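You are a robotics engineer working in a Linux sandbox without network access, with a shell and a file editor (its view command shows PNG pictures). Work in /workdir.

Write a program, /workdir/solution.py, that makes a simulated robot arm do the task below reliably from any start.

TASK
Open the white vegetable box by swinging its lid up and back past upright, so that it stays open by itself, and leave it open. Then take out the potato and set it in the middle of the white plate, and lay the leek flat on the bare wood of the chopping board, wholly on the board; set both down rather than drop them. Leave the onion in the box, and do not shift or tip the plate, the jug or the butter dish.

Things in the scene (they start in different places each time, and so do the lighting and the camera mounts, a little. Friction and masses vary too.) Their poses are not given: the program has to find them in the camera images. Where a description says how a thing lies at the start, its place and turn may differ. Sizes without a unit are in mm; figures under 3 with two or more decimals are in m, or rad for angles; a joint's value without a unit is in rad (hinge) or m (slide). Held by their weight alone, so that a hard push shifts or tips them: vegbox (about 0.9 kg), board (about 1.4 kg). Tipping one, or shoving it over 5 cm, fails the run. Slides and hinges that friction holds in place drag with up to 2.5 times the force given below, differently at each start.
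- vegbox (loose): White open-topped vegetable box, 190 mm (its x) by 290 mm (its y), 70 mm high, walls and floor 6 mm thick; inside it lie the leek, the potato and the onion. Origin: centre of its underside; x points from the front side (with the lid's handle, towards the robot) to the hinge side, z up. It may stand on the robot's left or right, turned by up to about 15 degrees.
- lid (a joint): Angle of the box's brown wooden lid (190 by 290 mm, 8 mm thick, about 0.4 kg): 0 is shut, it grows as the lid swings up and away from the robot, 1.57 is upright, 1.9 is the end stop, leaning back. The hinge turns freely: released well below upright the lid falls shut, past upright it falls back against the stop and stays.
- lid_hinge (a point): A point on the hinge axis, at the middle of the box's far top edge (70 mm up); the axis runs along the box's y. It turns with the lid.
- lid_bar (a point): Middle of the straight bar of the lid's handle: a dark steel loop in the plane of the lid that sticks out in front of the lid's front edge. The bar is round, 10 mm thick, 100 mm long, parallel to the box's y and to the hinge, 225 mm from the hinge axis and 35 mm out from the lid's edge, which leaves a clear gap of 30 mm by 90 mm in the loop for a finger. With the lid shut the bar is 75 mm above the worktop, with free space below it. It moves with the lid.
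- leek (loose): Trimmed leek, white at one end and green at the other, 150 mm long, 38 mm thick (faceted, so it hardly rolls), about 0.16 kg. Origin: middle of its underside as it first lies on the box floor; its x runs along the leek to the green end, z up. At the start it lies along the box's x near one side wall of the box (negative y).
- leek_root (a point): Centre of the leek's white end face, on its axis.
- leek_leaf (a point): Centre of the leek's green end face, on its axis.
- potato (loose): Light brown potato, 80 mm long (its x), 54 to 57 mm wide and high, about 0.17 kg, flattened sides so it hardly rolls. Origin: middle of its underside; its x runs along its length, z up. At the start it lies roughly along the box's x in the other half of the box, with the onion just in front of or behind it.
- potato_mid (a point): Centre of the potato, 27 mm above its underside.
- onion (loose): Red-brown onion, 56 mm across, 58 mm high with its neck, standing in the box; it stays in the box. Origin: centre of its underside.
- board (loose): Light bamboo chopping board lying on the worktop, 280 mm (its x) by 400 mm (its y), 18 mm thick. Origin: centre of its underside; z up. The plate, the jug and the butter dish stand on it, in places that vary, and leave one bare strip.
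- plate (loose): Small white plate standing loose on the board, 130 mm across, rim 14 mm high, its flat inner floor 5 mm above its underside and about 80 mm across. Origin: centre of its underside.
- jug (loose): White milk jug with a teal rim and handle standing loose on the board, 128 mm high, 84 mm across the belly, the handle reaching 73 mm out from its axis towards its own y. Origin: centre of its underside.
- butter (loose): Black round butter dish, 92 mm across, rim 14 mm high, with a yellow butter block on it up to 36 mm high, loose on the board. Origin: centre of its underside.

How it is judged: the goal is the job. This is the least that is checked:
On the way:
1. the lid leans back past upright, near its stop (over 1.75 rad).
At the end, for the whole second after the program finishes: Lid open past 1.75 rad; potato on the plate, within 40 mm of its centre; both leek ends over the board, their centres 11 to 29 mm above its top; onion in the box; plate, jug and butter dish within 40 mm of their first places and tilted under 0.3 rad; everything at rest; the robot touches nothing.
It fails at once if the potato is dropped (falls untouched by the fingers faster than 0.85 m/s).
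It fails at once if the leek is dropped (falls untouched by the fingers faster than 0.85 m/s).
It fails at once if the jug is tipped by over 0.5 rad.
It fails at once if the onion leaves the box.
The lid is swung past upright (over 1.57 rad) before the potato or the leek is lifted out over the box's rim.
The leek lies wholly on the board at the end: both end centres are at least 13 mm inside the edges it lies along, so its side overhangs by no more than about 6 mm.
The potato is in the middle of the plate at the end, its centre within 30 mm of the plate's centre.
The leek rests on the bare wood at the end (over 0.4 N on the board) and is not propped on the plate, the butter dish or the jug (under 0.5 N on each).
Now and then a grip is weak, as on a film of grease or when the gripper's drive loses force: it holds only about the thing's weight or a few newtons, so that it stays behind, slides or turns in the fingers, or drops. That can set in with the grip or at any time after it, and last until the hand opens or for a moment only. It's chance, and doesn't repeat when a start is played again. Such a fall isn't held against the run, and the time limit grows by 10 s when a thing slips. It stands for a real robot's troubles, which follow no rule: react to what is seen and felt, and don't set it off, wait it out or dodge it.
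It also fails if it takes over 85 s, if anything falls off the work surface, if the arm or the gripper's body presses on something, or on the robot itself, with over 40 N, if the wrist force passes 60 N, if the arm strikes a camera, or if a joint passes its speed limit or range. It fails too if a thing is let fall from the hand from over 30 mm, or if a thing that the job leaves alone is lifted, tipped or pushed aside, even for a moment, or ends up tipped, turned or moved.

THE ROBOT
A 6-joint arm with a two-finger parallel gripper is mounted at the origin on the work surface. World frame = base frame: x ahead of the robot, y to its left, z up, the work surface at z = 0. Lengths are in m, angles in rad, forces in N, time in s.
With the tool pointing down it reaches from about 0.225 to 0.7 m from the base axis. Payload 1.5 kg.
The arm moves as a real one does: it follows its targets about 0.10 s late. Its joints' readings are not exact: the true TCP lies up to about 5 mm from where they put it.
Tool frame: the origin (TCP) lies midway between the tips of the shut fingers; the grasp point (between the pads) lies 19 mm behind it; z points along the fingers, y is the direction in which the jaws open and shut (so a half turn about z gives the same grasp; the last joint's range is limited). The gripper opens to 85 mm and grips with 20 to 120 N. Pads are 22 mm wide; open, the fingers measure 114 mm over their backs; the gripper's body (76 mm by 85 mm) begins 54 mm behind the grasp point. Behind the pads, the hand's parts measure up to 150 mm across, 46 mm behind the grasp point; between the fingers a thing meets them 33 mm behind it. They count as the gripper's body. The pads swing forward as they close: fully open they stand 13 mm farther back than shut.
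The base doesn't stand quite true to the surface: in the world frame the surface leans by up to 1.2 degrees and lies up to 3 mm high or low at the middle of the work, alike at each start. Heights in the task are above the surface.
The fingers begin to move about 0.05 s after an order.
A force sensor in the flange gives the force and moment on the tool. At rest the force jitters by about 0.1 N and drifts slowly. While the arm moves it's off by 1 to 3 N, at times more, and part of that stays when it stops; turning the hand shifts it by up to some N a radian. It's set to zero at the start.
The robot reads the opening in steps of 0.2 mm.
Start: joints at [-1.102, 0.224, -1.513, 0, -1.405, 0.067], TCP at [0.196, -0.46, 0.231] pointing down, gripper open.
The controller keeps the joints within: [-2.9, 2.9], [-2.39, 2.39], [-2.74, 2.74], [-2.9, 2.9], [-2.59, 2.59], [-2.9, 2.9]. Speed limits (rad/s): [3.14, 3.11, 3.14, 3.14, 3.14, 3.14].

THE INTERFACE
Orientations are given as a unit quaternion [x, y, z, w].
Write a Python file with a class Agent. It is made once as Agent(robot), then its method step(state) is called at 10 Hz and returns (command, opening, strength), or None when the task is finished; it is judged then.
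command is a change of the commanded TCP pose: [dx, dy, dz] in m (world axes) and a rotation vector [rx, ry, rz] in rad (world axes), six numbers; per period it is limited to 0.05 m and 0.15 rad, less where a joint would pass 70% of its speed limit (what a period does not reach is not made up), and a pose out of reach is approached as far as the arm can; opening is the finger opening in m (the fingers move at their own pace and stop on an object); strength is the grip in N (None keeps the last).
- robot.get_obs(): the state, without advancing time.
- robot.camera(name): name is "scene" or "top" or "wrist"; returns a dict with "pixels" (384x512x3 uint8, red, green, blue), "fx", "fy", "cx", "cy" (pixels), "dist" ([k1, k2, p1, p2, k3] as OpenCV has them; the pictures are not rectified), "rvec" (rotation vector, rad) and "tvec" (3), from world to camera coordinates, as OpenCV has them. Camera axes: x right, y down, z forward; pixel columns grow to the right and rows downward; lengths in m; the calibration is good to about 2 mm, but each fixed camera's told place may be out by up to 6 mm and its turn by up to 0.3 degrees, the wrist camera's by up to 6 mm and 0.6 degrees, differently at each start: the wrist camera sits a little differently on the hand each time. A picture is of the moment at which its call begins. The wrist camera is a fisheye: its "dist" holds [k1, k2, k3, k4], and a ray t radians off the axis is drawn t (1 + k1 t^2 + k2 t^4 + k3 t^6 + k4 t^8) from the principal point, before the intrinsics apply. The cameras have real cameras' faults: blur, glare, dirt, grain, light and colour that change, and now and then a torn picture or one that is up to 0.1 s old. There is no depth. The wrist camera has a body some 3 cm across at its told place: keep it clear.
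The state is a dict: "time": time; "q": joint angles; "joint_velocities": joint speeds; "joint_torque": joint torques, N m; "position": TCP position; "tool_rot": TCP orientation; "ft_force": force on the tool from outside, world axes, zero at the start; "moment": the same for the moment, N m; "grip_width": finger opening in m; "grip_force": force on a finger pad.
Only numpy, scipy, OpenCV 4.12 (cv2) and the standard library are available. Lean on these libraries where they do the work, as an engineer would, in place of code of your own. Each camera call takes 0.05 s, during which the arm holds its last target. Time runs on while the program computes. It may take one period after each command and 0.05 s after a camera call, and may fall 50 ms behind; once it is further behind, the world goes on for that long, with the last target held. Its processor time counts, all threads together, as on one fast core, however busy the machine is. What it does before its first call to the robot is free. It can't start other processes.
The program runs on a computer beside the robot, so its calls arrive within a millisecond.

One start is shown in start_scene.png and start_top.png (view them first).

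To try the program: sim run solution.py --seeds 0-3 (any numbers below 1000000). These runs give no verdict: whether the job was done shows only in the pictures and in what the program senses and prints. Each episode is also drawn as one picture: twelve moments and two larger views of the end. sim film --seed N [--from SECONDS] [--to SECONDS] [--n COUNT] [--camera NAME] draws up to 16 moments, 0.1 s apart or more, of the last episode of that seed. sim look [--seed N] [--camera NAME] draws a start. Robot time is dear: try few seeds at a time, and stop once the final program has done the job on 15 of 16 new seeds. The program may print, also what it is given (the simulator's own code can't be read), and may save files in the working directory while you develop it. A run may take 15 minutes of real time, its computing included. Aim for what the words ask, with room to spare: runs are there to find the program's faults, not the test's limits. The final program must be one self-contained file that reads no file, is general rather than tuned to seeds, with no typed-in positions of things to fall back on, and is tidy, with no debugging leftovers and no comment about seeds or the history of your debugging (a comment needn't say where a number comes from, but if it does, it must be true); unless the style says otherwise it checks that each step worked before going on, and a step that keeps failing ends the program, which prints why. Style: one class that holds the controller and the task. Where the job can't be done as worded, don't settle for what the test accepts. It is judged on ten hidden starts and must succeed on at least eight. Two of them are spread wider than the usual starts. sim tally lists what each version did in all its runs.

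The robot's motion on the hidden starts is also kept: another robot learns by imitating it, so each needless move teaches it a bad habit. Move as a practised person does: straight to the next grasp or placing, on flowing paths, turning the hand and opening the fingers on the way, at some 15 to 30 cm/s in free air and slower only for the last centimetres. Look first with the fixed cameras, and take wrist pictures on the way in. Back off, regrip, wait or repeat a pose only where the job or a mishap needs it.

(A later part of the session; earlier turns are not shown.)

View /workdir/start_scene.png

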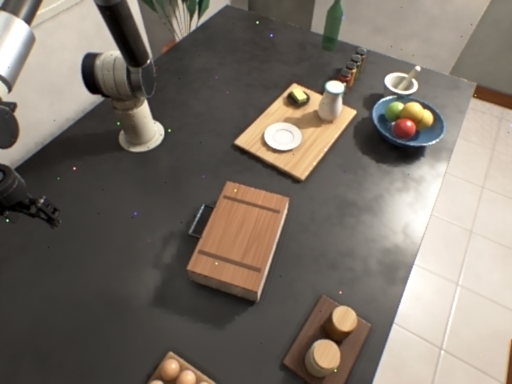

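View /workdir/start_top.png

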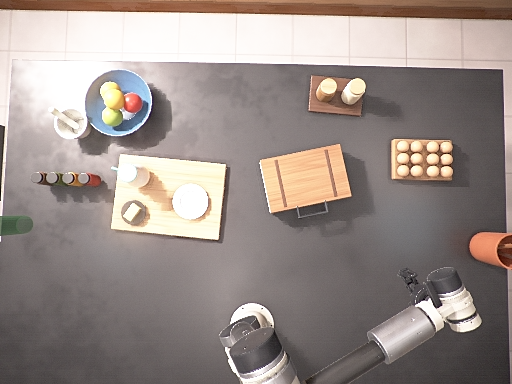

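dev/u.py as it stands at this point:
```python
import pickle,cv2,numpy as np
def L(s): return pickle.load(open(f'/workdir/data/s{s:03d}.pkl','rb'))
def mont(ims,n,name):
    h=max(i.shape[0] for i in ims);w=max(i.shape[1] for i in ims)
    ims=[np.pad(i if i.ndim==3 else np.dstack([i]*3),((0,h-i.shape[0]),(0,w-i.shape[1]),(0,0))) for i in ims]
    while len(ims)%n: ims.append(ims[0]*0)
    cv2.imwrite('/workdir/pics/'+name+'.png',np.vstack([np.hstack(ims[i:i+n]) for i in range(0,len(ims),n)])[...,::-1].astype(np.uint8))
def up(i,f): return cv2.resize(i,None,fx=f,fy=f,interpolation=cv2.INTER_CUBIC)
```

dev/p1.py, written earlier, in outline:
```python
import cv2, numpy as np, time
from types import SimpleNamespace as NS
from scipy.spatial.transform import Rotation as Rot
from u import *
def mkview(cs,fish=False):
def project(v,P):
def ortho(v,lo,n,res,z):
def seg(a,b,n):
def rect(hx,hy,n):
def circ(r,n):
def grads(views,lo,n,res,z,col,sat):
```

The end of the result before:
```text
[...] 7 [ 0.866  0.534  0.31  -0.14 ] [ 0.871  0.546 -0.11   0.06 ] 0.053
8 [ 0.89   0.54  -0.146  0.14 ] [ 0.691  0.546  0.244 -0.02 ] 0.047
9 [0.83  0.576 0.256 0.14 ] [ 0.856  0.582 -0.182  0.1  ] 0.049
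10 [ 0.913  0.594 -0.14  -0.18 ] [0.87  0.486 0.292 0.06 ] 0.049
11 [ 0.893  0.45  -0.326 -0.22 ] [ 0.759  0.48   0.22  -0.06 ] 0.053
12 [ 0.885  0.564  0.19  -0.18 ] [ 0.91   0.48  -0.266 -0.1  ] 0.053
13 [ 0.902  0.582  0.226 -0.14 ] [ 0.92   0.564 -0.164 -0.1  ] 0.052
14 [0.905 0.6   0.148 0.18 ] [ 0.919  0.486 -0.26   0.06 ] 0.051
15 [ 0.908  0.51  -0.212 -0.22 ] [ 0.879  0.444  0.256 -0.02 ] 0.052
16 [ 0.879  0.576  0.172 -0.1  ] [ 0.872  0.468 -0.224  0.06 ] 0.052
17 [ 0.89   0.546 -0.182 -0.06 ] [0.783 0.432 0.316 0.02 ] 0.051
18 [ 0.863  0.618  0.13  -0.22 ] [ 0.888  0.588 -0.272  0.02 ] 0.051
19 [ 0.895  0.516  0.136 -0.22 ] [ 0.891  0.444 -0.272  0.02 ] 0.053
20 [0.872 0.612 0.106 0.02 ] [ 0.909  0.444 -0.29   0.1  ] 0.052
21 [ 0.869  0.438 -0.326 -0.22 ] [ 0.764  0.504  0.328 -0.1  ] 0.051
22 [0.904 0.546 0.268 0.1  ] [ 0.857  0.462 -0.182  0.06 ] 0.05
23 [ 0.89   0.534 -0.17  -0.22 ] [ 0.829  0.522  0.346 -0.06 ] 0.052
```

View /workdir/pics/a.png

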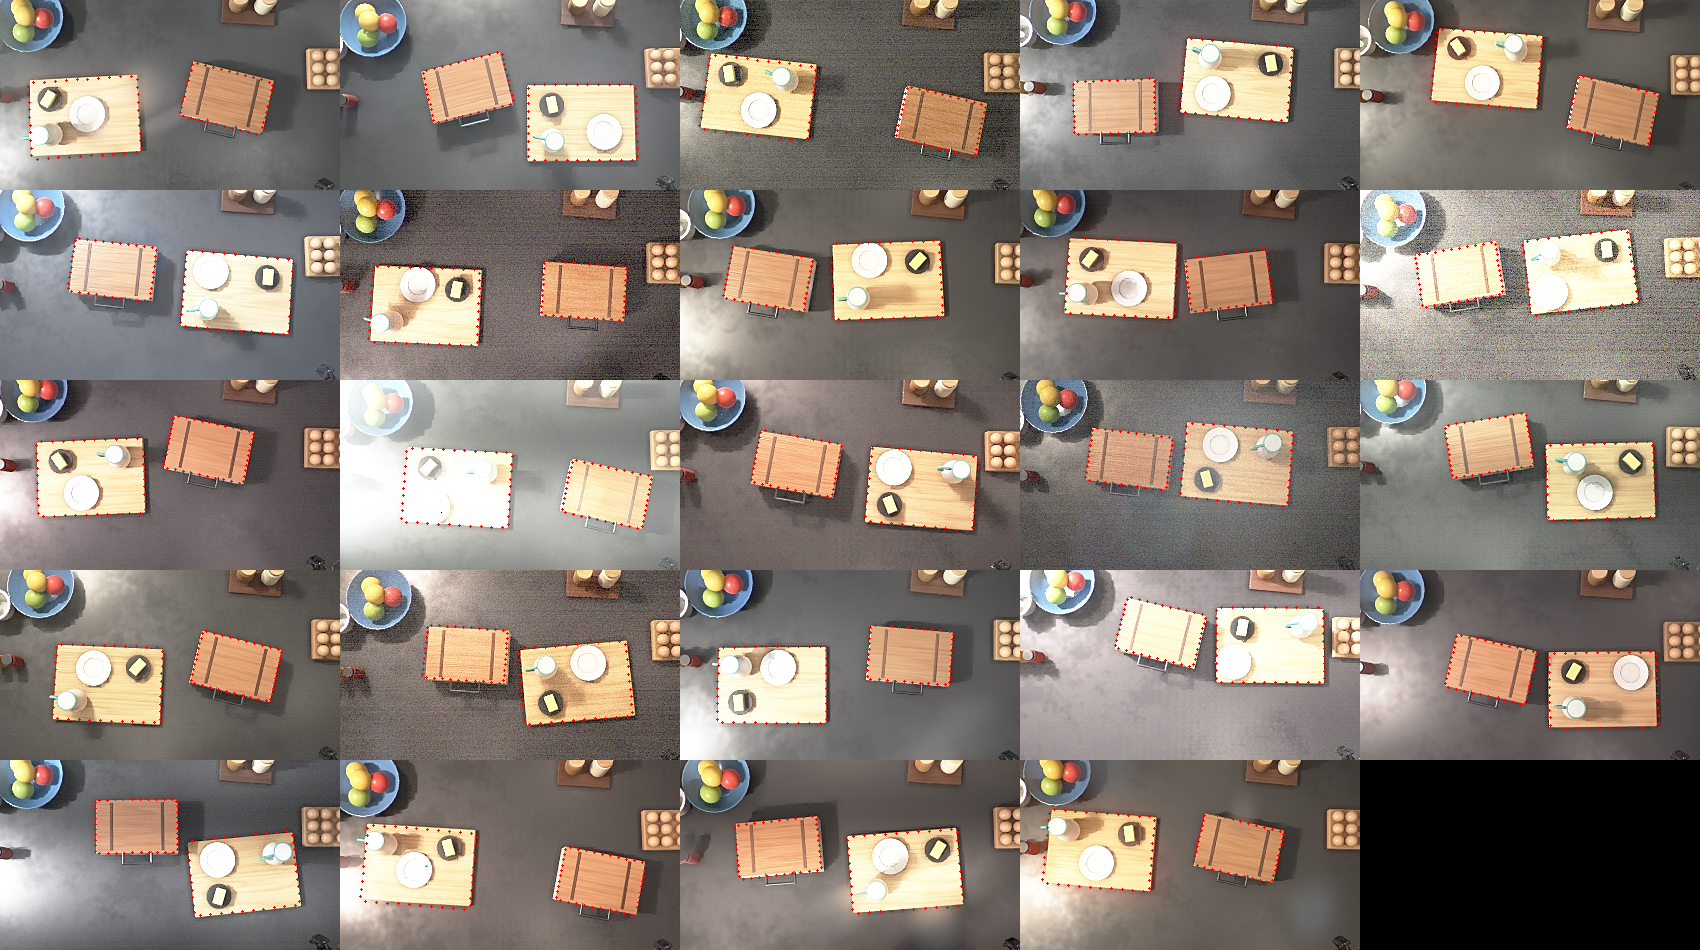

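```bash
cd /workdir; cat > dev/kin.py <<'E'
import pickle, numpy as np
from scipy.spatial.transform import Rotation as Rot
class Agent:
    def __init__(s, robot):
        s.r=robot; s.log=[]; s.ims=[]; s.g=s.run()
    def step(s, st):
        s.st=st
        c=next(s.g,None)
        s.log.append((st,c))
        if c is None: pickle.dump((s.log,s.ims),open('/workdir/data/kin.pkl','wb'))
        return c
    def run(s):
        def mv(d,r,n,o,cam=False):
            w=np.sin(np.pi*(np.arange(n)+.5)/n)**2; w/=w.sum()
            for i,k in enumerate(w):
                if cam and i%3==0: s.r.camera('wrist')
                yield np.r_[d,r]*k,o,40
            for _ in range(4): yield np.zeros(6),o,40
            s.ims.append((s.r.get_obs(),s.r.camera('wrist')))
        yield from mv([.2,.3,.03],[0,0,1.17],20,.03)
        yield from mv([.3,0.1,.05],[0,-.7,0],20,.0,True)
        yield from mv([-.2,0.2,0],[.3,.5,.8],20,.06)
E
sim run dev/kin.py --seeds 0; cd dev; python3 - <<'E'
from u import *
from scipy.spatial.transform import Rotation as Rot
from scipy.optimize import least_squares
log,ims=pickle.load(open('../data/kin.pkl','rb'))
np.set_printoptions(precision=4,suppress=True,linewidth=200)
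p=log[0][0]['position'].copy()
for st,c in log:
    print('%.2f'%st['time'],(p-st['position'])*1000,st['q'].round(2),st['ft_force'].round(1),st['grip_width'],round(st['grip_force'],1))
    if c: p+=c[0][:3]
Q=np.array([s['q'] for s,c in log]);P=np.array([s['position'] for s,c in log]);R=Rot.from_quat([s['tool_rot'] for s,c in log])
import itertools
for sg in itertools.product([1,-1],repeat=2):
    def rots(Q):
        r=Rot.identity(len(Q));o=[]
        for ax,q in zip('zyyzyz',(Q*[1,1,-1,sg[0],-1,sg[1]]).T):
            r=r*Rot.from_euler(ax,q);o.append(r)
        return o
    o=rots(Q);e=(o[-1].inv()*R)
    print(sg,e[0].as_rotvec(),(e*e[0].inv()).magnitude().max())
    if (e*e[0].inv()).magnitude().max()<.02:
        def fk(x): return np.array([0,0,x[0]])+o[1].apply([x[6],x[5],x[1]])+o[2].apply([x[7],0,x[2]])+o[3].apply([0,x[4],0])+o[4].apply([x[8],0,x[3]])
        r=least_squares(lambda x:(fk(x)-P).ravel(),np.zeros(9));print(r.x,abs(r.fun).max())
mont([i[1]['pixels'] for i in ims],3,'a')
E
```

View /workdir/pics/a.png

```text
seed 0: ran (9.0 s)
  peaks (forces smoothed over 0.04 s; joint_speed as a share of its limit): {'wrist_N': 1.4, 'joint_speed': 0.28}
seed 0 drawn, picture: /workdir/pics/film_29_0.png
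1 run
0.00 [0. 0. 0.] [-1.1   0.22 -1.51  0.   -1.4   0.07] [0. 0. 0.] 0.0854 0.0
0.10 [0.1248 0.1751 0.0401] [-1.1   0.22 -1.51  0.   -1.4   0.07] [-0.1 -0.1  0. ] 0.0798 0.0
0.20 [1.2068 1.797  0.2126] [-1.1   0.22 -1.51  0.   -1.4   0.07] [-0.3 -0.1 -0.2] 0.066325 0.0
0.30 [3.1375 5.7988 0.1332] [-1.1   0.22 -1.51  0.   -1.4   0.06] [-1.  -1.   0.2] 0.051625 0.0
0.40 [ 5.1457  9.7611 -0.3667] [-1.09  0.21 -1.52  0.   -1.4   0.05] [-1.3 -0.8  0.6] 0.036225 0.0
0.50 [ 8.0001 12.8104  0.4313] [-1.07  0.2  -1.54  0.   -1.4   0.04] [-0.9 -0.7  0.1] 0.029925 0.0
0.60 [10.89   16.5381  1.0251] [-1.04  0.17 -1.56  0.   -1.4   0.02] [-2.1 -0.9 -0.2] 0.029925 0.0
0.70 [13.5946 20.9669  1.3551] [-1.    0.15 -1.59  0.   -1.4  -0.01] [-2.7 -0.7 -0.3] 0.029925 0.0
0.80 [15.7851 25.2646  1.6631] [-0.95  0.11 -1.62  0.   -1.4  -0.04] [-2.7 -0.1 -1.2] 0.029925 0.0
0.90 [16.9955 28.9304  1.8459] [-0.89  0.08 -1.65  0.   -1.4  -0.08] [-3.2 -1.3 -0.7] 0.029925 0.0
1.00 [17.6799 30.8629  1.8625] [-0.81  0.05 -1.68  0.   -1.41 -0.11] [-2.9 -0.1 -1.4] 0.029925 0.0
1.10 [17.748  30.9291  1.7232] [-0.73  0.02 -1.7   0.   -1.41 -0.15] [-3.1 -0.5 -0.8] 0.029925 0.0
1.20 [16.8506 29.5901  1.4314] [-0.65 -0.   -1.71  0.   -1.42 -0.18] [-2.3  0.7 -1. ] 0.029925 0.0
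1.30 [15.1247 26.8788  1.057 ] [-0.57 -0.01 -1.72  0.   -1.43 -0.21] [-6.  -0.9 -0.6] 0.029925 0.0
1.40 [13.6271 22.5694  1.8591] [-0.49 -0.02 -1.72  0.   -1.43 -0.23] [-4.4  1.1 -0.6] 0.029925 0.0
1.50 [12.7361 17.1493  2.9563] [-0.43 -0.02 -1.72  0.   -1.44 -0.26] [-4.5  0.4 -0.7] 0.029925 0.0
1.60 [ 9.8118 12.4281  0.8197] [-0.38 -0.01 -1.71  0.   -1.44 -0.28] [-4.8 -0.1 -0.1] 0.029925 0.0
1.70 [ 6.6965  7.9718 -0.274 ] [-0.35 -0.01 -1.7   0.   -1.45 -0.29] [-5.4 -1.8 -0.3] 0.029925 0.0
1.80 [ 4.1171  4.2233 -0.5733] [-0.32 -0.   -1.69  0.   -1.45 -0.3 ] [-5.6 -1.8 -0.5] 0.029925 0.0
1.90 [ 1.7763  1.7846 -0.5824] [-0.31  0.   -1.68  0.   -1.45 -0.3 ] [-4.9 -2.1 -0.4] 0.029925 0.0
2.00 [ 0.5291  0.493  -0.4589] [-0.31  0.01 -1.68  0.   -1.45 -0.31] [-5.2 -1.9 -0.5] 0.029925 0.0
2.10 [ 0.236   0.3352 -0.421 ] [-0.31  0.01 -1.68  0.   -1.45 -0.31] [-5.6 -1.9 -0.8] 0.029925 0.0
2.20 [ 0.1353  0.3451 -0.4555] [-0.31  0.01 -1.68  0.   -1.45 -0.31] [-5.8 -1.8 -0.9] 0.029925 0.0
2.30 [ 0.0626  0.379  -0.5147] [-0.31  0.01 -1.68  0.   -1.45 -0.31] [-5.9 -1.6 -0.9] 0.029925 0.0
2.40 [ 0.0234  0.3755 -0.4971] [-0.31  0.01 -1.68  0.   -1.45 -0.31] [-5.8 -1.6 -1. ] 0.029925 0.0
2.60 [ 0.1522  0.4669 -0.5042] [-0.31  0.01 -1.68  0.   -1.45 -0.31] [-5.7 -1.8 -0.9] 0.02415 0.0
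2.70 [ 1.5501  0.7541 -0.3082] [-0.31  0.01 -1.68  0.   -1.45 -0.31] [-5.8 -1.8 -1.2] 0.009275 0.0
2.80 [5.1099 1.5402 0.0559] [-0.3   0.01 -1.68  0.   -1.45 -0.31] [-5.4 -2.3 -1. ] 0.0 0.0
2.95 [8.0698 2.7463 0.4876] [-0.3   0.01 -1.67  0.   -1.45 -0.3 ] [-5.5 -2.1  0.3] 0.0 0.0
3.05 [12.2616  4.2903  1.3885] [-0.29  0.01 -1.67  0.01 -1.43 -0.29] [-5.5 -3.1 -0.1] 0.0 0.0
3.15 [16.2917  5.784   2.0758] [-0.28  0.02 -1.66  0.02 -1.4  -0.28] [-5.6 -2.  -1.2] 0.0 0.0
3.30 [18.2732  6.3207  2.4599] [-0.26  0.03 -1.64  0.03 -1.37 -0.27] [-6.6 -2.9 -1.7] 0.0 0.0
3.40 [24.235   8.5526  3.5961] [-0.24  0.03 -1.63  0.04 -1.32 -0.25] [-7.  -3.  -0.2] 0.0 0.0
3.50 [27.1897  9.667   3.8886] [-0.22  0.05 -1.61  0.05 -1.27 -0.23] [-4.7 -1.5 -2.3] 0.0 0.0
3.65 [25.4012  8.5753  3.7933] [-0.19  0.06 -1.6   0.06 -1.2  -0.21] [-7.4 -2.3 -2.4] 0.0 0.0
3.75 [28.9082 10.2042  4.0539] [-0.17  0.08 -1.58  0.06 -1.13 -0.19] [-5.5 -2.3 -2.4] 0.0 0.0
3.85 [27.9226  9.8013  3.7542] [-0.15  0.1  -1.56  0.07 -1.06 -0.17] [-4.  -2.6 -1.3] 0.0 0.0
4.00 [22.0922  7.0175  3.6035] [-0.12  0.13 -1.55  0.07 -0.98 -0.15] [-7.  -1.4 -2.8] 0.0 0.0
4.10 [21.7011  6.9441  2.7865] [-0.1   0.15 -1.54  0.07 -0.92 -0.13] [-4.3 -3.2 -2.2] 0.0 0.0
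4.20 [17.6329  4.7804  2.3644] [-0.09  0.17 -1.52  0.07 -0.86 -0.12] [-3.5 -2.9 -1.4] 0.0 0.0
4.35 [11.0568  2.0381  2.3397] [-0.07  0.19 -1.51  0.07 -0.8  -0.1 ] [-5.  -3.2 -4.1] 0.0 0.0
4.45 [8.6297 1.8469 0.9926] [-0.06  0.2  -1.5   0.06 -0.77 -0.09] [-3.8 -1.7 -3.5] 0.0 0.0
4.55 [4.8344 1.008  0.49  ] [-0.06  0.21 -1.5   0.06 -0.75 -0.09] [-3.6 -1.2 -3.4] 0.0 0.0
4.70 [1.4932 0.2484 0.2369] [-0.06  0.22 -1.49  0.05 -0.73 -0.08] [-4.8 -2.1 -2.7] 0.0 0.0
4.80 [ 0.3779  0.1906 -0.4254] [-0.05  0.22 -1.49  0.05 -0.73 -0.08] [-4.6 -2.1 -3.3] 0.0 0.0
4.90 [ 0.0077  0.2127 -0.6312] [-0.05  0.22 -1.49  0.05 -0.73 -0.08] [-4.4 -2.1 -3.2] 0.0 0.0
5.00 [-0.0508  0.2556 -0.6649] [-0.05  0.22 -1.49  0.05 -0.73 -0.08] [-4.7 -2.1 -3.2] 0.0 0.0
5.10 [-0.0578  0.2862 -0.6194] [-0.05  0.22 -1.49  0.05 -0.73 -0.08] [-4.7 -2.2 -3.3] 0.0 0.0
5.20 [-0.0584  0.299  -0.5828] [-0.05  0.22 -1.49  0.05 -0.73 -0.08] [-4.9 -2.2 -3.3] 0.0 0.0
5.35 [-0.1901  0.4304 -0.5392] [-0.05  0.22 -1.49  0.05 -0.73 -0.08] [-4.5 -2.  -2.8] 0.0059499999999999996 0.0
5.45 [-1.2798  1.5313 -0.551 ] [-0.05  0.22 -1.49  0.05 -0.73 -0.08] [-4.7 -2.2 -3. ] 0.020825 0.0
5.55 [-4.1432  3.7617 -0.3947] [-0.05  0.22 -1.49  0.06 -0.73 -0.09] [-4.1 -2.1 -2. ] 0.0357 0.0
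5.65 [-6.3728  4.7919  2.3339] [-0.05  0.22 -1.49  0.07 -0.75 -0.11] [-4.5 -2.6 -2.5] 0.050749999999999997 0.0
5.75 [-8.9175  6.0768  3.4468] [-0.05  0.22 -1.49  0.1  -0.77 -0.14] [-3.6 -3.  -2.3] 0.060025 0.0
5.85 [-12.1004   7.8401   2.9905] [-0.05  0.21 -1.49  0.14 -0.81 -0.19] [-3.7 -2.7 -3.1] 0.060025 0.0
5.95 [-15.05    10.69     2.8796] [-0.06  0.2  -1.48  0.19 -0.86 -0.25] [-2.7 -2.7 -1.7] 0.060025 0.0
6.05 [-17.5914  13.4199   2.7859] [-0.06  0.19 -1.47  0.24 -0.93 -0.31] [-4.5 -2.7 -2. ] 0.060025 0.0
6.15 [-19.5365  15.5335   2.579 ] [-0.06  0.18 -1.46  0.3  -1.01 -0.37] [-5.2 -2.4 -1.1] 0.060025 0.0
6.25 [-20.6567  16.9413   2.3832] [-0.06  0.18 -1.45  0.35 -1.09 -0.43] [-6.3 -3.5 -1.2] 0.060025 0.0
6.35 [-20.8771  18.9189   1.848 ] [-0.06  0.18 -1.44  0.39 -1.18 -0.49] [-6.1 -3.9 -0.5] 0.060025 0.0
6.45 [-20.1266  19.9648  -0.6915] [-0.06  0.18 -1.43  0.43 -1.26 -0.53] [-6.  -3.3 -1.4] 0.060025 0.0
6.55 [-18.5237  18.5557  -2.4889] [-0.05  0.18 -1.41  0.47 -1.34 -0.57] [-7.8 -5.4 -1.3] 0.060025 0.0
6.65 [-16.1612  16.1583  -2.3718] [-0.04  0.19 -1.4   0.49 -1.41 -0.6 ] [-4.6 -4.7 -1.2] 0.060025 0.0
6.75 [-13.2901  13.251   -2.0947] [-0.03  0.2  -1.39  0.52 -1.46 -0.62] [-6.  -4.8 -0.4] 0.060025 0.0
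6.85 [-10.1975  10.091   -1.9731] [-0.02  0.21 -1.39  0.53 -1.5  -0.64] [-4.8 -4.6  0.5] 0.060025 0.0
6.95 [-7.1137  7.0234 -1.8433] [-0.01  0.21 -1.38  0.55 -1.53 -0.65] [-6.7 -5.   0.3] 0.060025 0.0
7.05 [-4.1036  4.1043 -1.424 ] [-0.    0.22 -1.38  0.55 -1.55 -0.66] [-6.2 -5.4  0.4] 0.060025 0.0
7.15 [-1.9292  1.9744 -0.9579] [ 0.    0.22 -1.38  0.56 -1.56 -0.66] [-6.  -4.7  0.6] 0.060025 0.0
7.25 [-0.6907  0.792  -0.7464] [ 0.    0.22 -1.38  0.56 -1.57 -0.67] [-5.7 -4.9 -1.1] 0.060025 0.0
7.35 [-0.3207  0.4961 -0.6964] [ 0.    0.22 -1.38  0.56 -1.57 -0.67] [-5.4 -5.1 -0.3] 0.060025 0.0
7.45 [-0.2209  0.4369 -0.6867] [ 0.    0.22 -1.38  0.56 -1.57 -0.67] [-5.5 -5.5 -0.5] 0.060025 0.0
7.55 [-0.1819  0.4012 -0.6388] [ 0.    0.22 -1.38  0.56 -1.57 -0.67] [-5.5 -5.3 -0.4] 0.060025 0.0
7.65 [-0.1559  0.3729 -0.5884] [ 0.    0.22 -1.38  0.56 -1.57 -0.67] [-5.3 -5.4 -0.5] 0.060025 0.0
(1, 1) [ 0.     -0.      3.1416] 8.652272621317874e-16
[ 0.2616  0.3574  0.4255  0.3083 -0.0459  0.0126 -0.     -0.      0.    ] 3.0946678553078755e-10
(1, -1) [-0.      0.     -3.0085] 1.4665409752089258
(-1, 1) [-0.     -0.0004 -3.1416] 1.1232476615286626
(-1, -1) [ 0.     -0.0003 -3.0084] 1.7800019768459083
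```

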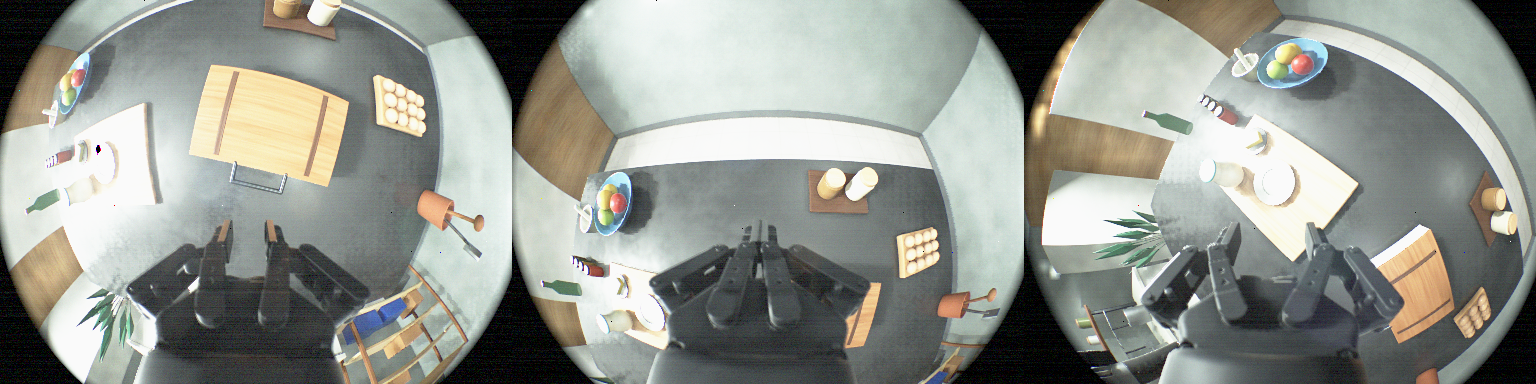

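```bash
cd /workdir/dev; cat > p2.py <<'E'
from p1 import *
D=[L(s) for s in range(24)]
V=[mkview(d['wrist'],True) for d in D]
def gm(v):
    g=np.log(cv2.GaussianBlur(v.img.mean(2),(0,0),1)+15)
    a=np.dstack([cv2.Sobel(g,-1,1,0),cv2.Sobel(g,-1,0,1)])
    return a/(np.linalg.norm(a,axis=2,keepdims=True)+.4)
G=[gm(v) for v in V]
ref=G[10][220:275,165:345]
sh=[]
for g in G:
    r=cv2.matchTemplate(g[210:285,155:355],ref,cv2.TM_CCORR); sh.append(np.array(cv2.minMaxLoc(r)[3])-10)
sh=np.array(sh,float);print(sh.T,sh.mean(0),sh.std(0)); sh-=sh.mean(0)
M=np.mean([cv2.warpAffine(np.log(v.img+15),np.float32([[1,0,-a],[0,1,-b]]),(512,384)) for v,(a,b) in zip(V,sh)],0)
M=(M-M[220:330,110:390].min());M=np.clip(M/M[220:330,110:390].max()*300,0,255).astype(np.uint8)
f=7;x0,y0=105,210
im=up(M[y0:335,x0:395],f)
st=D[0]['st'];T=Rot.from_quat(st['tool_rot']).as_matrix()
for x in(-.011,.011):
  for y in (-.0427,.0427,-.05,.05):
    for z in (-.013,-.05):
      u=project(V[0],(st['position']+T@[x,y,z])[None])[0]; print(x,y,z,u)
      cv2.circle(im,tuple(np.int32((u-[x0,y0]+.5)*f)),3,(255,0,0),-1)
for x in range(110,395,10): cv2.putText(im,str(x),(int((x-x0+.5)*f)-12,25),0,.45,(255,255,0)); cv2.line(im,(int((x-x0+.5)*f),0),(int((x-x0+.5)*f),10),(255,255,0))
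for y in range(220,335,10):
  cv2.putText(im,str(y),(10,int((y-y0+.5)*f)+4),0,.45,(255,255,0))
  for x in range(110,395,10): cv2.circle(im,(int((x-x0+.5)*f),int((y-y0+.5)*f)),1,(0,255,0),-1)
mont([im],1,'a')
E
python3 p2.py
```

View /workdir/pics/a.png

```text
[[ 6. -1.  5.  9.  5.  7.  2.  5.  3. 10.  0.  7.  9.  4.  6. -7.  1.  8.
   8.  1.  9.  8.  5. 10.]
 [ 4.  3.  3.  1. -7. -8.  4.  0.  2.  0.  0.  2.  0.  2.  2.  1.  5. -2.
   8.  1.  0. -2.  0.  5.]] [5. 1.] [4.01040314 3.41565026]
-0.011 -0.0427 -0.013 [201.88848233 239.83120331]
-0.011 -0.0427 -0.05 [189.69872801 265.45754053]
-0.011 0.0427 -0.013 [293.46257762 240.61143818]
-0.011 0.0427 -0.05 [302.47593123 267.33324179]
-0.011 -0.05 -0.013 [194.7448158  239.34615099]
-0.011 -0.05 -0.05 [181.2827029  264.36917091]
-0.011 0.05 -0.013 [301.02473664 240.22982615]
-0.011 0.05 -0.05 [311.6257435  266.46526414]
0.011 -0.0427 -0.013 [198.48676016 219.1409372 ]
0.011 -0.0427 -0.05 [183.56006353 242.37797736]
0.011 0.0427 -0.013 [295.92252778 219.61052966]
0.011 0.0427 -0.05 [307.08948535 243.92037222]
0.011 -0.05 -0.013 [190.98365396 218.82952758]
0.011 -0.05 -0.05 [174.61066606 241.4809447 ]
0.011 0.05 -0.013 [303.92800269 219.35760202]
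0.011 0.05 -0.05 [316.99055824 243.18573522]
```

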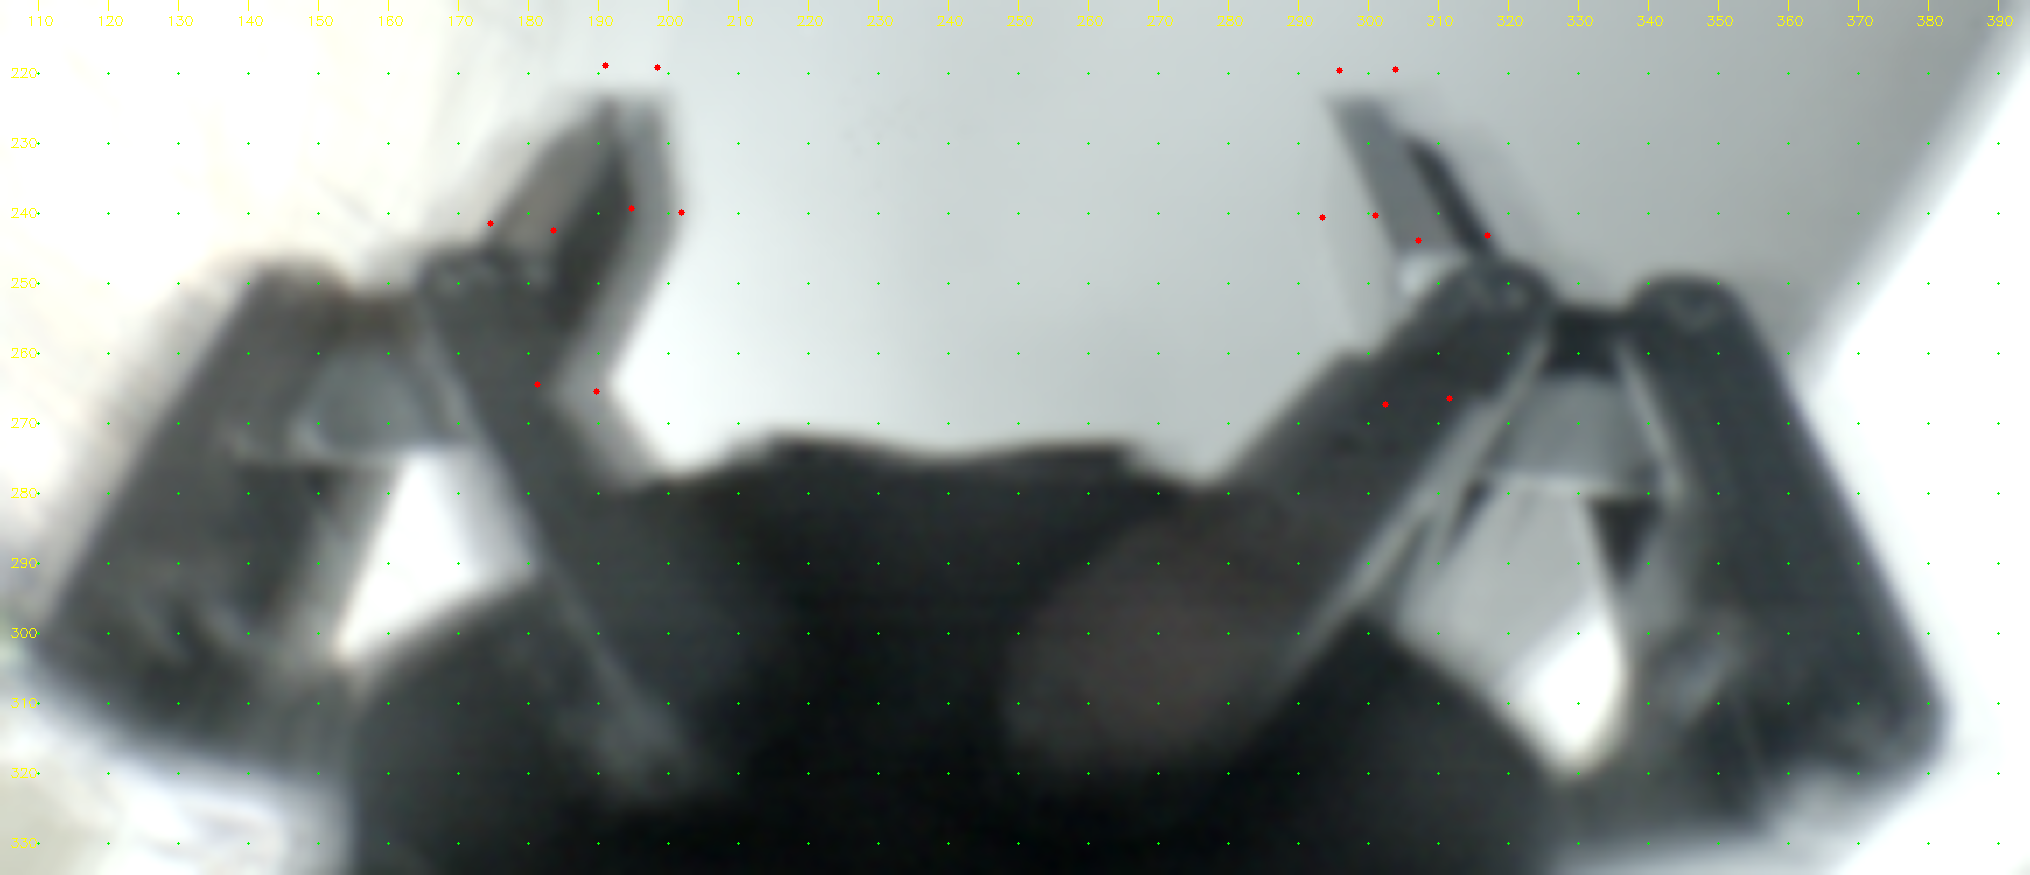

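```bash
cd /workdir/dev; cat > p3.py <<'E'
from p1 import *
np.set_printoptions(precision=1,suppress=True,linewidth=200)
d=L(0);v=mkview(d['wrist'],True);st=d['st'];T=Rot.from_quat(st['tool_rot']).as_matrix()
Rc=v.R@T; C=T.T@(-v.R.T@v.t-st['position'])+[.003,0,-.001]
def bp(u,x):
    r=np.r_[cv2.fisheye.undistortPoints(np.array([[u]],float),v.K,v.dist)[0,0],1]@Rc
    return (C+r*(x-C[0])/r[0])*1000
for n,a,b,x in [('Ltip',(190,223.5),(199,223.5),.011),('Rtip',(294.5,223.5),(301,223.5),.011),('Lfar',(202,243),(192,264),-.011),('Rnear',(295,225),(304,245),.011),
 ('Lback',(186,229),(175,243),.0065),('Rback',(308,230),(317,245),.0065),('Lout',(139,251),(112,298),.0135),('Rout',(353,253),(381,305),.0135),
 ('Llink',(153,251.5),(163,251.5),.0065),('Rlink',(327,253.5),(337,253.5),.0065),('Ltop',(142,247.5),(152,247.5),.0135),('Rtop',(339,249.5),(351,249.5),.0135),
 ('Lkn',(192,266),(200,277),-.0195),('Rkn',(296,261),(281,277),-.0195),('Lp',(215,272),(232,273.5),.03),('Rp',(265,273),(250,274),.03)]:
    print(n,bp(a,x),bp(b,x))
E
python3 p3.py
```

```text
Ltip [ 11.  -50.3 -17.3] [ 11.  -41.9 -16.5]
Rtip [ 11.   41.4 -15.5] [ 11.   47.2 -15.9]
Lfar [-11.  -42.8 -15. ] [-11.  -43.  -45.8]
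Rnear [ 11.   41.3 -18.2] [ 11.   41.7 -47.9]
Lback [  6.5 -54.1 -19.8] [  6.5 -55.3 -42.6]
Rback [  6.5  53.1 -20. ] [  6.5  54.  -43. ]
Lout [ 13.5 -72.9 -67.6] [  13.5  -65.9 -112.1]
Rout [ 13.5  72.  -66.1] [  13.5   67.8 -111.3]
Llink [  6.5 -68.6 -57.1] [  6.5 -60.3 -55.2]
Rlink [  6.5  58.1 -54.4] [  6.5  65.7 -55.8]
Ltop [ 13.5 -73.  -63.1] [ 13.5 -64.7 -61.1]
Rtop [ 13.5  63.5 -60.2] [ 13.5  72.5 -62. ]
Lkn [-19.5 -47.  -39.4] [-19.5 -36.3 -51.5]
Rkn [-19.5  43.3 -30.1] [-19.5  27.6 -48.8]
Lp [ 30.   -8.9 -93.1] [ 30.   -1.8 -93.3]
Rp [ 30.   11.6 -92.8] [ 30.    5.5 -93.3]
```

```bash
cd /workdir/dev; cat > p4.py <<'E'
from p1 import *
np.set_printoptions(precision=1,suppress=True,linewidth=200)
def edge_points(segs,n):
    segs=np.asarray(segs,float);a,b=segs[:,:1],segs[:,1:]
    P=(a+(b-a)*((np.arange(n)+.5)/n)[None,:,None]).reshape(-1,3)
    T=np.repeat((b-a)[:,0]/np.linalg.norm((b-a)[:,0],axis=1,keepdims=True),n,0)
    return P,T
def profiles(v,P,T,f,w):
    u=project(v,P);t=project(v,P+.001*T)-u;t/=np.linalg.norm(t,axis=1,keepdims=True)
    n=np.c_[t[:,1],-t[:,0]]
    s=np.arange(-w-.5,w+.51,.5)
    m=(u[:,None]+n[:,None]*s[None,:,None]).astype(np.float32)
    pr=cv2.remap(f,m,None,cv2.INTER_LINEAR)
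    return u,n,s[1:-1],pr[:,2:]-pr[:,:-2]
R_=np.array([[(11,50,-14),(11,42.5,-14)],[(6.5,54.5,-42),(6.5,53.5,-19)],[(13.5,67,-110),(13.5,72.5,-67)],[(6.5,67,-54.5),(6.5,60,-53.5)],[(13.5,72,-60.5),(13.5,65,-59)],[(11,42.5,-15),(11,42.5,-45)]])*1e-3
Lf=(R_*[1,-1,1])[:,::-1].copy(); Lf[-1,:,0]=-.011
S=np.vstack([R_,Lf]);N=6
if __name__=='__main__':
  ims=[];res=[];X=[]
  for s in range(24):
    d=L(s);v=mkview(d['wrist'],True);st=d['st'];Tm=Rot.from_quat(st['tool_rot']).as_matrix()
    v.t=v.t+v.R@st['position'];v.R=v.R@Tm
    f=np.log(v.img.mean(2)+15)
    P,T=edge_points(S,N)
    x=np.zeros(3);t0=time.process_time()
    for w,g,step in((18,.009,.0015),(5,.002,.0003)):
      u,n,ss,r=profiles(v,P-x,T,f,w)
      r=-r;r=r/(abs(r)+.15)
      J=np.stack([((project(v,P-x-e)-u)*n).sum(1)/1e-3 for e in np.eye(3)*1e-3],1)
      a=np.arange(-g,g+1e-9,step);G=np.stack(np.meshgrid(a,a,a),-1).reshape(-1,3)
      k=((G@J.T-ss[0])*2).astype(np.float32)
      sc=cv2.remap(r,k,np.broadcast_to(np.arange(len(P),dtype=np.float32),k.shape).copy(),cv2.INTER_LINEAR).mean(1)
      x=x+G[sc.argmax()]
    u,n,ss,r=profiles(v,P-x,T,f,3)
    res.append(ss[(-r).reshape(len(S),N,-1).mean(1).argmax(1)]);X.append(x*1000)
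    print(s,x*1000,round(sc.max(),2),res[-1],round(time.process_time()-t0,3))
    im=up(d['wrist'][0]['pixels'][205:325,100:400],1.7)
    for q in u: cv2.circle(im,tuple(np.int32((q-[100,205]+.5)*1.7)),1,(255,0,0),-1)
    ims.append(im)
  print(np.mean(res,0),np.std(res,0),np.mean(X,0),np.std(X,0));mont(ims,4,'a')
E
python3 p4.py
```

View /workdir/pics/a.png

```text
0 [ 2.8 -1.1  4. ] 0.41 [ 0.5 -2.5  0.  -1.5 -1.5  0.   1.  -1.5  2.   0.5  0.5  0.5] 0.011
1 [1.6 4.9 3.4] 0.53 [ 1.  -2.   1.  -0.5 -0.5 -0.5  2.  -1.   3.   0.5  1.   0. ] 0.013
2 [4.  0.7 1.3] 0.43 [ 1.  -2.5  0.5  0.   0.   0.5  0.5 -1.5  1.5  0.   0.   0. ] 0.009
3 [-1.1  0.7  4.9] 0.6 [ 1.  -2.   1.   0.  -1.   0.   1.5 -1.   2.   0.5  0.5  0.5] 0.009
4 [-1.4  0.4 -2.3] 0.63 [ 1.  -1.5  1.  -1.  -0.5 -0.5  2.  -1.5  2.   1.   1.   1. ] 0.009
5 [-5.  -0.2  0.7] 0.56 [ 1.5 -1.5  2.5  0.   0.5  0.   0.5 -1.   2.5 -1.   0.   0. ] 0.013
6 [-0.5 -1.1  6.7] 0.46 [ 0.5 -2.   1.  -0.5 -1.  -0.5  1.  -1.5  2.   0.   0.5  0. ] 0.013
7 [-0.5  2.5  3.7] 0.51 [ 1.  -2.   1.  -1.  -1.  -0.5  1.5 -1.5  1.   0.   0.5  0. ] 0.008
8 [0.7 3.4 3.7] 0.49 [ 1.  -2.   1.   0.   0.   0.   0.5 -1.5  2.  -1.  -0.5  0. ] 0.008
9 [ 0.4 -1.7  3.1] 0.39 [ 0.5 -2.5  1.  -1.  -0.5  0.   0.  -3.   1.   0.   0.   0.5] 0.008
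10 [3.1 4.6 0.1] 0.62 [ 0.  -1.5  1.  -1.  -1.5  0.   1.  -1.   3.   1.   1.5  0.5] 0.007
11 [ 4.3 -0.5  1. ] 0.67 [ 0.5 -1.5  2.   0.   0.   0.   0.5 -1.   1.5 -0.5 -0.5  0.5] 0.003
12 [-2.9  1.6  6.4] 0.52 [ 1.  -2.   1.5 -0.5  0.   0.   1.  -1.   3.  -0.5  0.   0. ] 0.009
13 [-0.5 -1.7  5.8] 0.58 [ 1.  -2.   2.5  0.   0.   0.   0.5 -1.   3.  -0.5  0.   0. ] 0.009
14 [ 2.2 -0.5  3.4] 0.51 [ 0.5 -2.   1.  -0.5 -0.5  0.   1.  -1.5  2.5  0.5  1.   0. ] 0.009
15 [-2.   6.1 -3.5] 0.31 [-3.  -1.   0.   3.   2.  -0.5  0.  -1.   1.5  2.5 -1.5  0.5] 0.013
16 [2.5 2.2 5.5] 0.49 [ 1.  -2.   1.   0.  -0.5  0.   0.5 -1.   2.  -0.5  0.   0. ] 0.008
17 [-4.4  2.5  7. ] 0.56 [ 1.  -2.   2.   0.   0.   0.   0.5 -1.   3.  -1.  -0.5  0. ] 0.009
18 [3.4 0.1 5.5] 0.38 [ 1.  -2.5  0.5  0.   0.   0.   0.5 -2.5  0.  -1.  -0.5  0.5] 0.013
19 [1.  4.3 2.2] 0.51 [ 1.  -2.   1.5  0.   0.   0.   0.5 -1.5  2.   0.  -0.5  0.5] 0.009
20 [-1.1  0.4  4.9] 0.6 [ 1.  -1.5  1.5 -0.5 -1.  -0.5  1.5 -1.   2.5  1.5  1.   0.5] 0.009
21 [-2.9  1.   5.2] 0.59 [ 0.5 -1.5  2.5 -0.5  0.   0.   0.5 -1.   3.   0.5  1.   0. ] 0.01
22 [1.3 0.4 1.6] 0.47 [ 0.5 -2.   1.5 -1.  -1.  -3.   1.  -1.   3.   1.   1.5  0. ] 0.009
23 [5.5 5.5 0.4] 0.47 [-0.5  0.  -3.  -0.5  3.  -1.5  0.  -1.   0.5  0.5  0.  -1.5] 0.013
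[ 0.6 -1.8  1.1 -0.3 -0.2 -0.3  0.8 -1.3  2.1  0.2  0.2  0.2] [0.9 0.5 1.1 0.8 1.  0.7 0.6 0.5 0.8 0.8 0.7 0.4] [0.4 1.4 3.1] [2.7 2.3 2.7]
```

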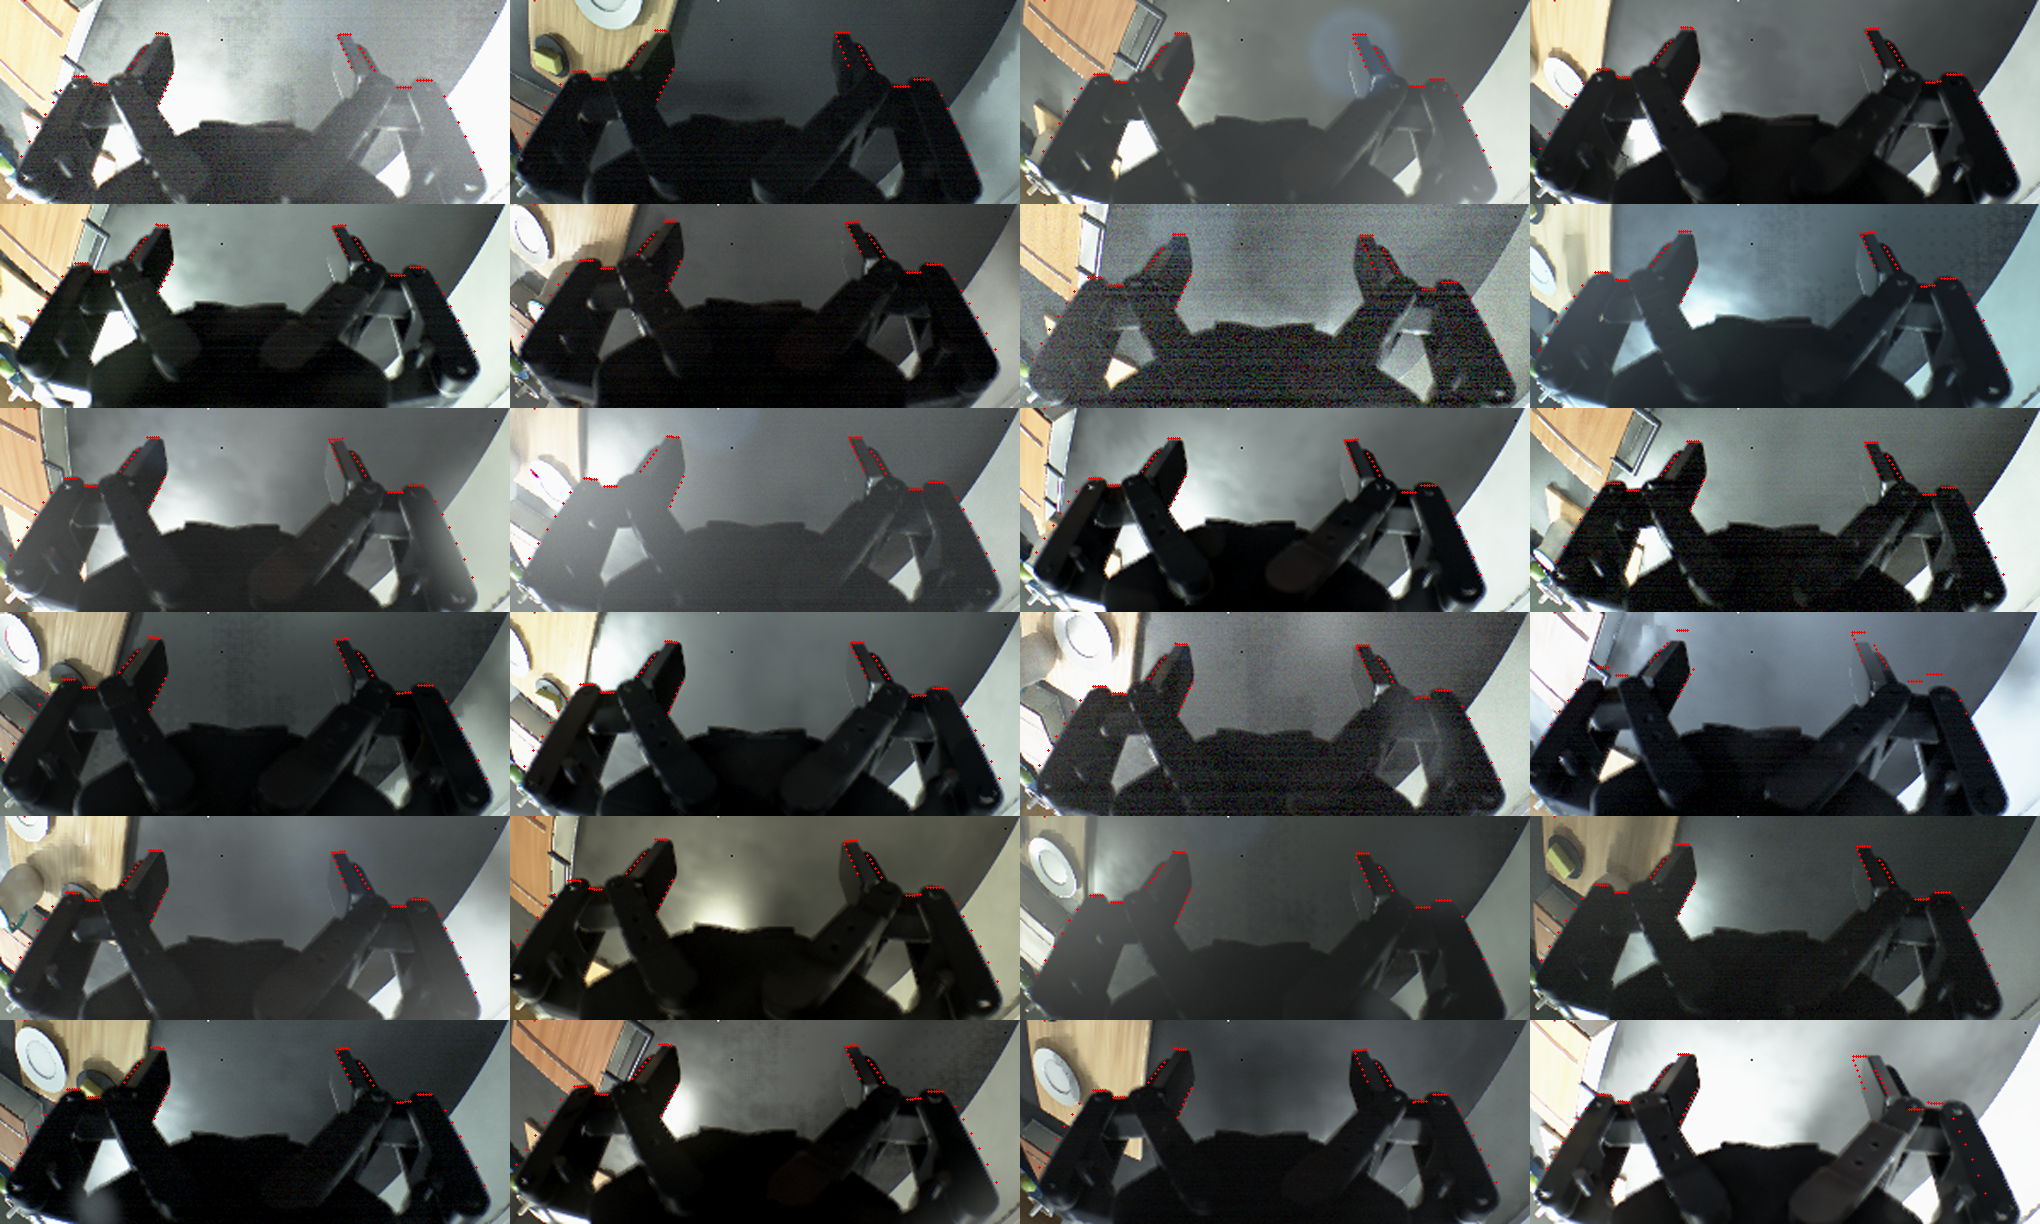

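```bash
cd /workdir/dev; cat > p5.py <<'E'
from p4 import *
D=[]
for s in range(24):
    d=L(s);v=mkview(d['wrist'],True);st=d['st'];Tm=Rot.from_quat(st['tool_rot']).as_matrix()
    v.t=v.t+v.R@st['position'];v.R=v.R@Tm; v.f=np.log(v.img.mean(2)+15);D.append(v)
def full(R_):
    Lf=(R_*[1,-1,1])[:,::-1].copy(); Lf[-1,:,0]=-.011
    return np.vstack([R_,Lf])
for it in range(6):
  S=full(R_);P,T=edge_points(S,N);X=[];res=[];SC=[]
  for v in D:
    x=np.zeros(3)
    for w,g,step in((24,.0105,.0015),(5,.002,.0004)):
      u,n,ss,r=profiles(v,P-x,T,v.f,w)
      r=-r;r=r/(abs(r)+.15)
      J=np.stack([((project(v,P-x-e)-u)*n).sum(1)/1e-3 for e in np.eye(3)*1e-3],1)
      a=np.arange(-g,g+1e-9,step);G=np.stack(np.meshgrid(a,a,a),-1).reshape(-1,3)
      k=((G@J.T-ss[0])*2).astype(np.float32)
      sc=cv2.remap(r,k,np.broadcast_to(np.arange(len(P),dtype=np.float32),k.shape).copy(),cv2.INTER_LINEAR).mean(1)
      x=x+G[sc.argmax()]
    u,n,ss,r=profiles(v,P-x,T,v.f,4)
    res.append(ss[(-r).reshape(len(S),2,N//2,-1).mean(2).argmax(2)]);X.append(x*1000);SC.append(sc.max())
  res=np.array(res);m=np.sort(res,0)[4:-4].mean(0); m=(m[:6]+m[6:,::-1])/2
  print(m.ravel(),np.mean(X,0),np.std(X,0),np.round(np.mean(SC),3),np.round(min(SC),3))
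  for i,ax in enumerate([2,1,1,2,2]):
    for e in range(2):
      j=i*N+e*(N-1); dd=np.eye(3)[ax]*1e-3
      g=((project(D[0],P[j:j+1]+dd)-project(D[0],P[j:j+1]))[0]@n[j])
      R_[i,e]+=dd*(m[i,e] if i in(1,2) else m[i].mean())/g*.8
print(R_.reshape(6,6)*1000);print(np.array(X).T);print(np.array(SC)*100)
E
python3 p5.py
```

```text
[ 0.9  0.8 -1.6 -1.6  1.8  1.5  0.2 -0.3  0.3 -0.2  0.   0.1] [0.5 1.5 3.2] [2.6 2.5 2.4] 0.512 0.326
[ 0.2  0.1 -0.5 -0.6  0.4  0.4  0.3 -0.3  0.2 -0.3  0.1  0.2] [0.3 1.1 3.6] [2.3 2.1 2.4] 0.622 0.431
[ 0.1 -0.  -0.1 -0.2  0.2  0.   0.4 -0.2  0.3 -0.2  0.1  0.2] [0.4 1.  3.4] [2.3 2.1 2.4] 0.63 0.44
[ 0.1 -0.  -0.1 -0.1 -0.  -0.1  0.3 -0.2  0.2 -0.2  0.2  0.2] [0.4 1.1 3.4] [2.3 2.1 2.4] 0.631 0.441
[ 0.1  0.  -0.  -0.1 -0.  -0.1  0.4 -0.3  0.2 -0.2  0.2  0.3] [0.5 1.  3.3] [2.3 2.1 2.4] 0.632 0.441
[ 0.   0.   0.  -0.  -0.1 -0.1  0.3 -0.2  0.2 -0.2  0.2  0.3] [0.5 1.1 3.2] [2.3 2.1 2.4] 0.632 0.442
[[  11.    50.   -15.7   11.    42.5  -15.7]
 [   6.5   56.1  -42.     6.5   55.6  -19. ]
 [  13.5   65.8 -110.    13.5   71.4  -67. ]
 [   6.5   67.   -54.6    6.5   60.   -53.6]
 [  13.5   72.   -60.6   13.5   65.   -59.1]
 [  11.    42.5  -15.    11.    42.5  -45. ]]
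[[ 2.6  2.3  3.8 -0.7 -1.1 -4.5 -0.4 -0.4  0.7 -0.   3.4  4.5 -2.2 -0.   2.3 -1.5  2.6 -3.7  2.6  1.1 -0.8 -2.2  1.9  0.7]
 [-1.5  4.5  0.4  0.4  0.4 -0.4 -1.1  2.6  3.4 -1.5  4.1 -0.4  1.1 -1.9 -0.8  6.   1.9  2.2 -0.   4.1  0.4  0.7 -0.   0.8]
 [ 3.8  2.9  1.4  4.4 -2.7 -0.4  6.4  3.   3.4  3.  -0.5  0.4  5.2  4.9  2.9  5.9  4.9  5.9  6.   1.9  4.2  3.7  0.3  6.8]]
[51.  62.9 49.6 69.2 71.4 69.6 57.3 59.8 58.3 48.6 69.8 75.5 63.9 72.7 63.  66.4 59.3 68.5 44.2 62.1 71.  71.9 58.  72.5]
```

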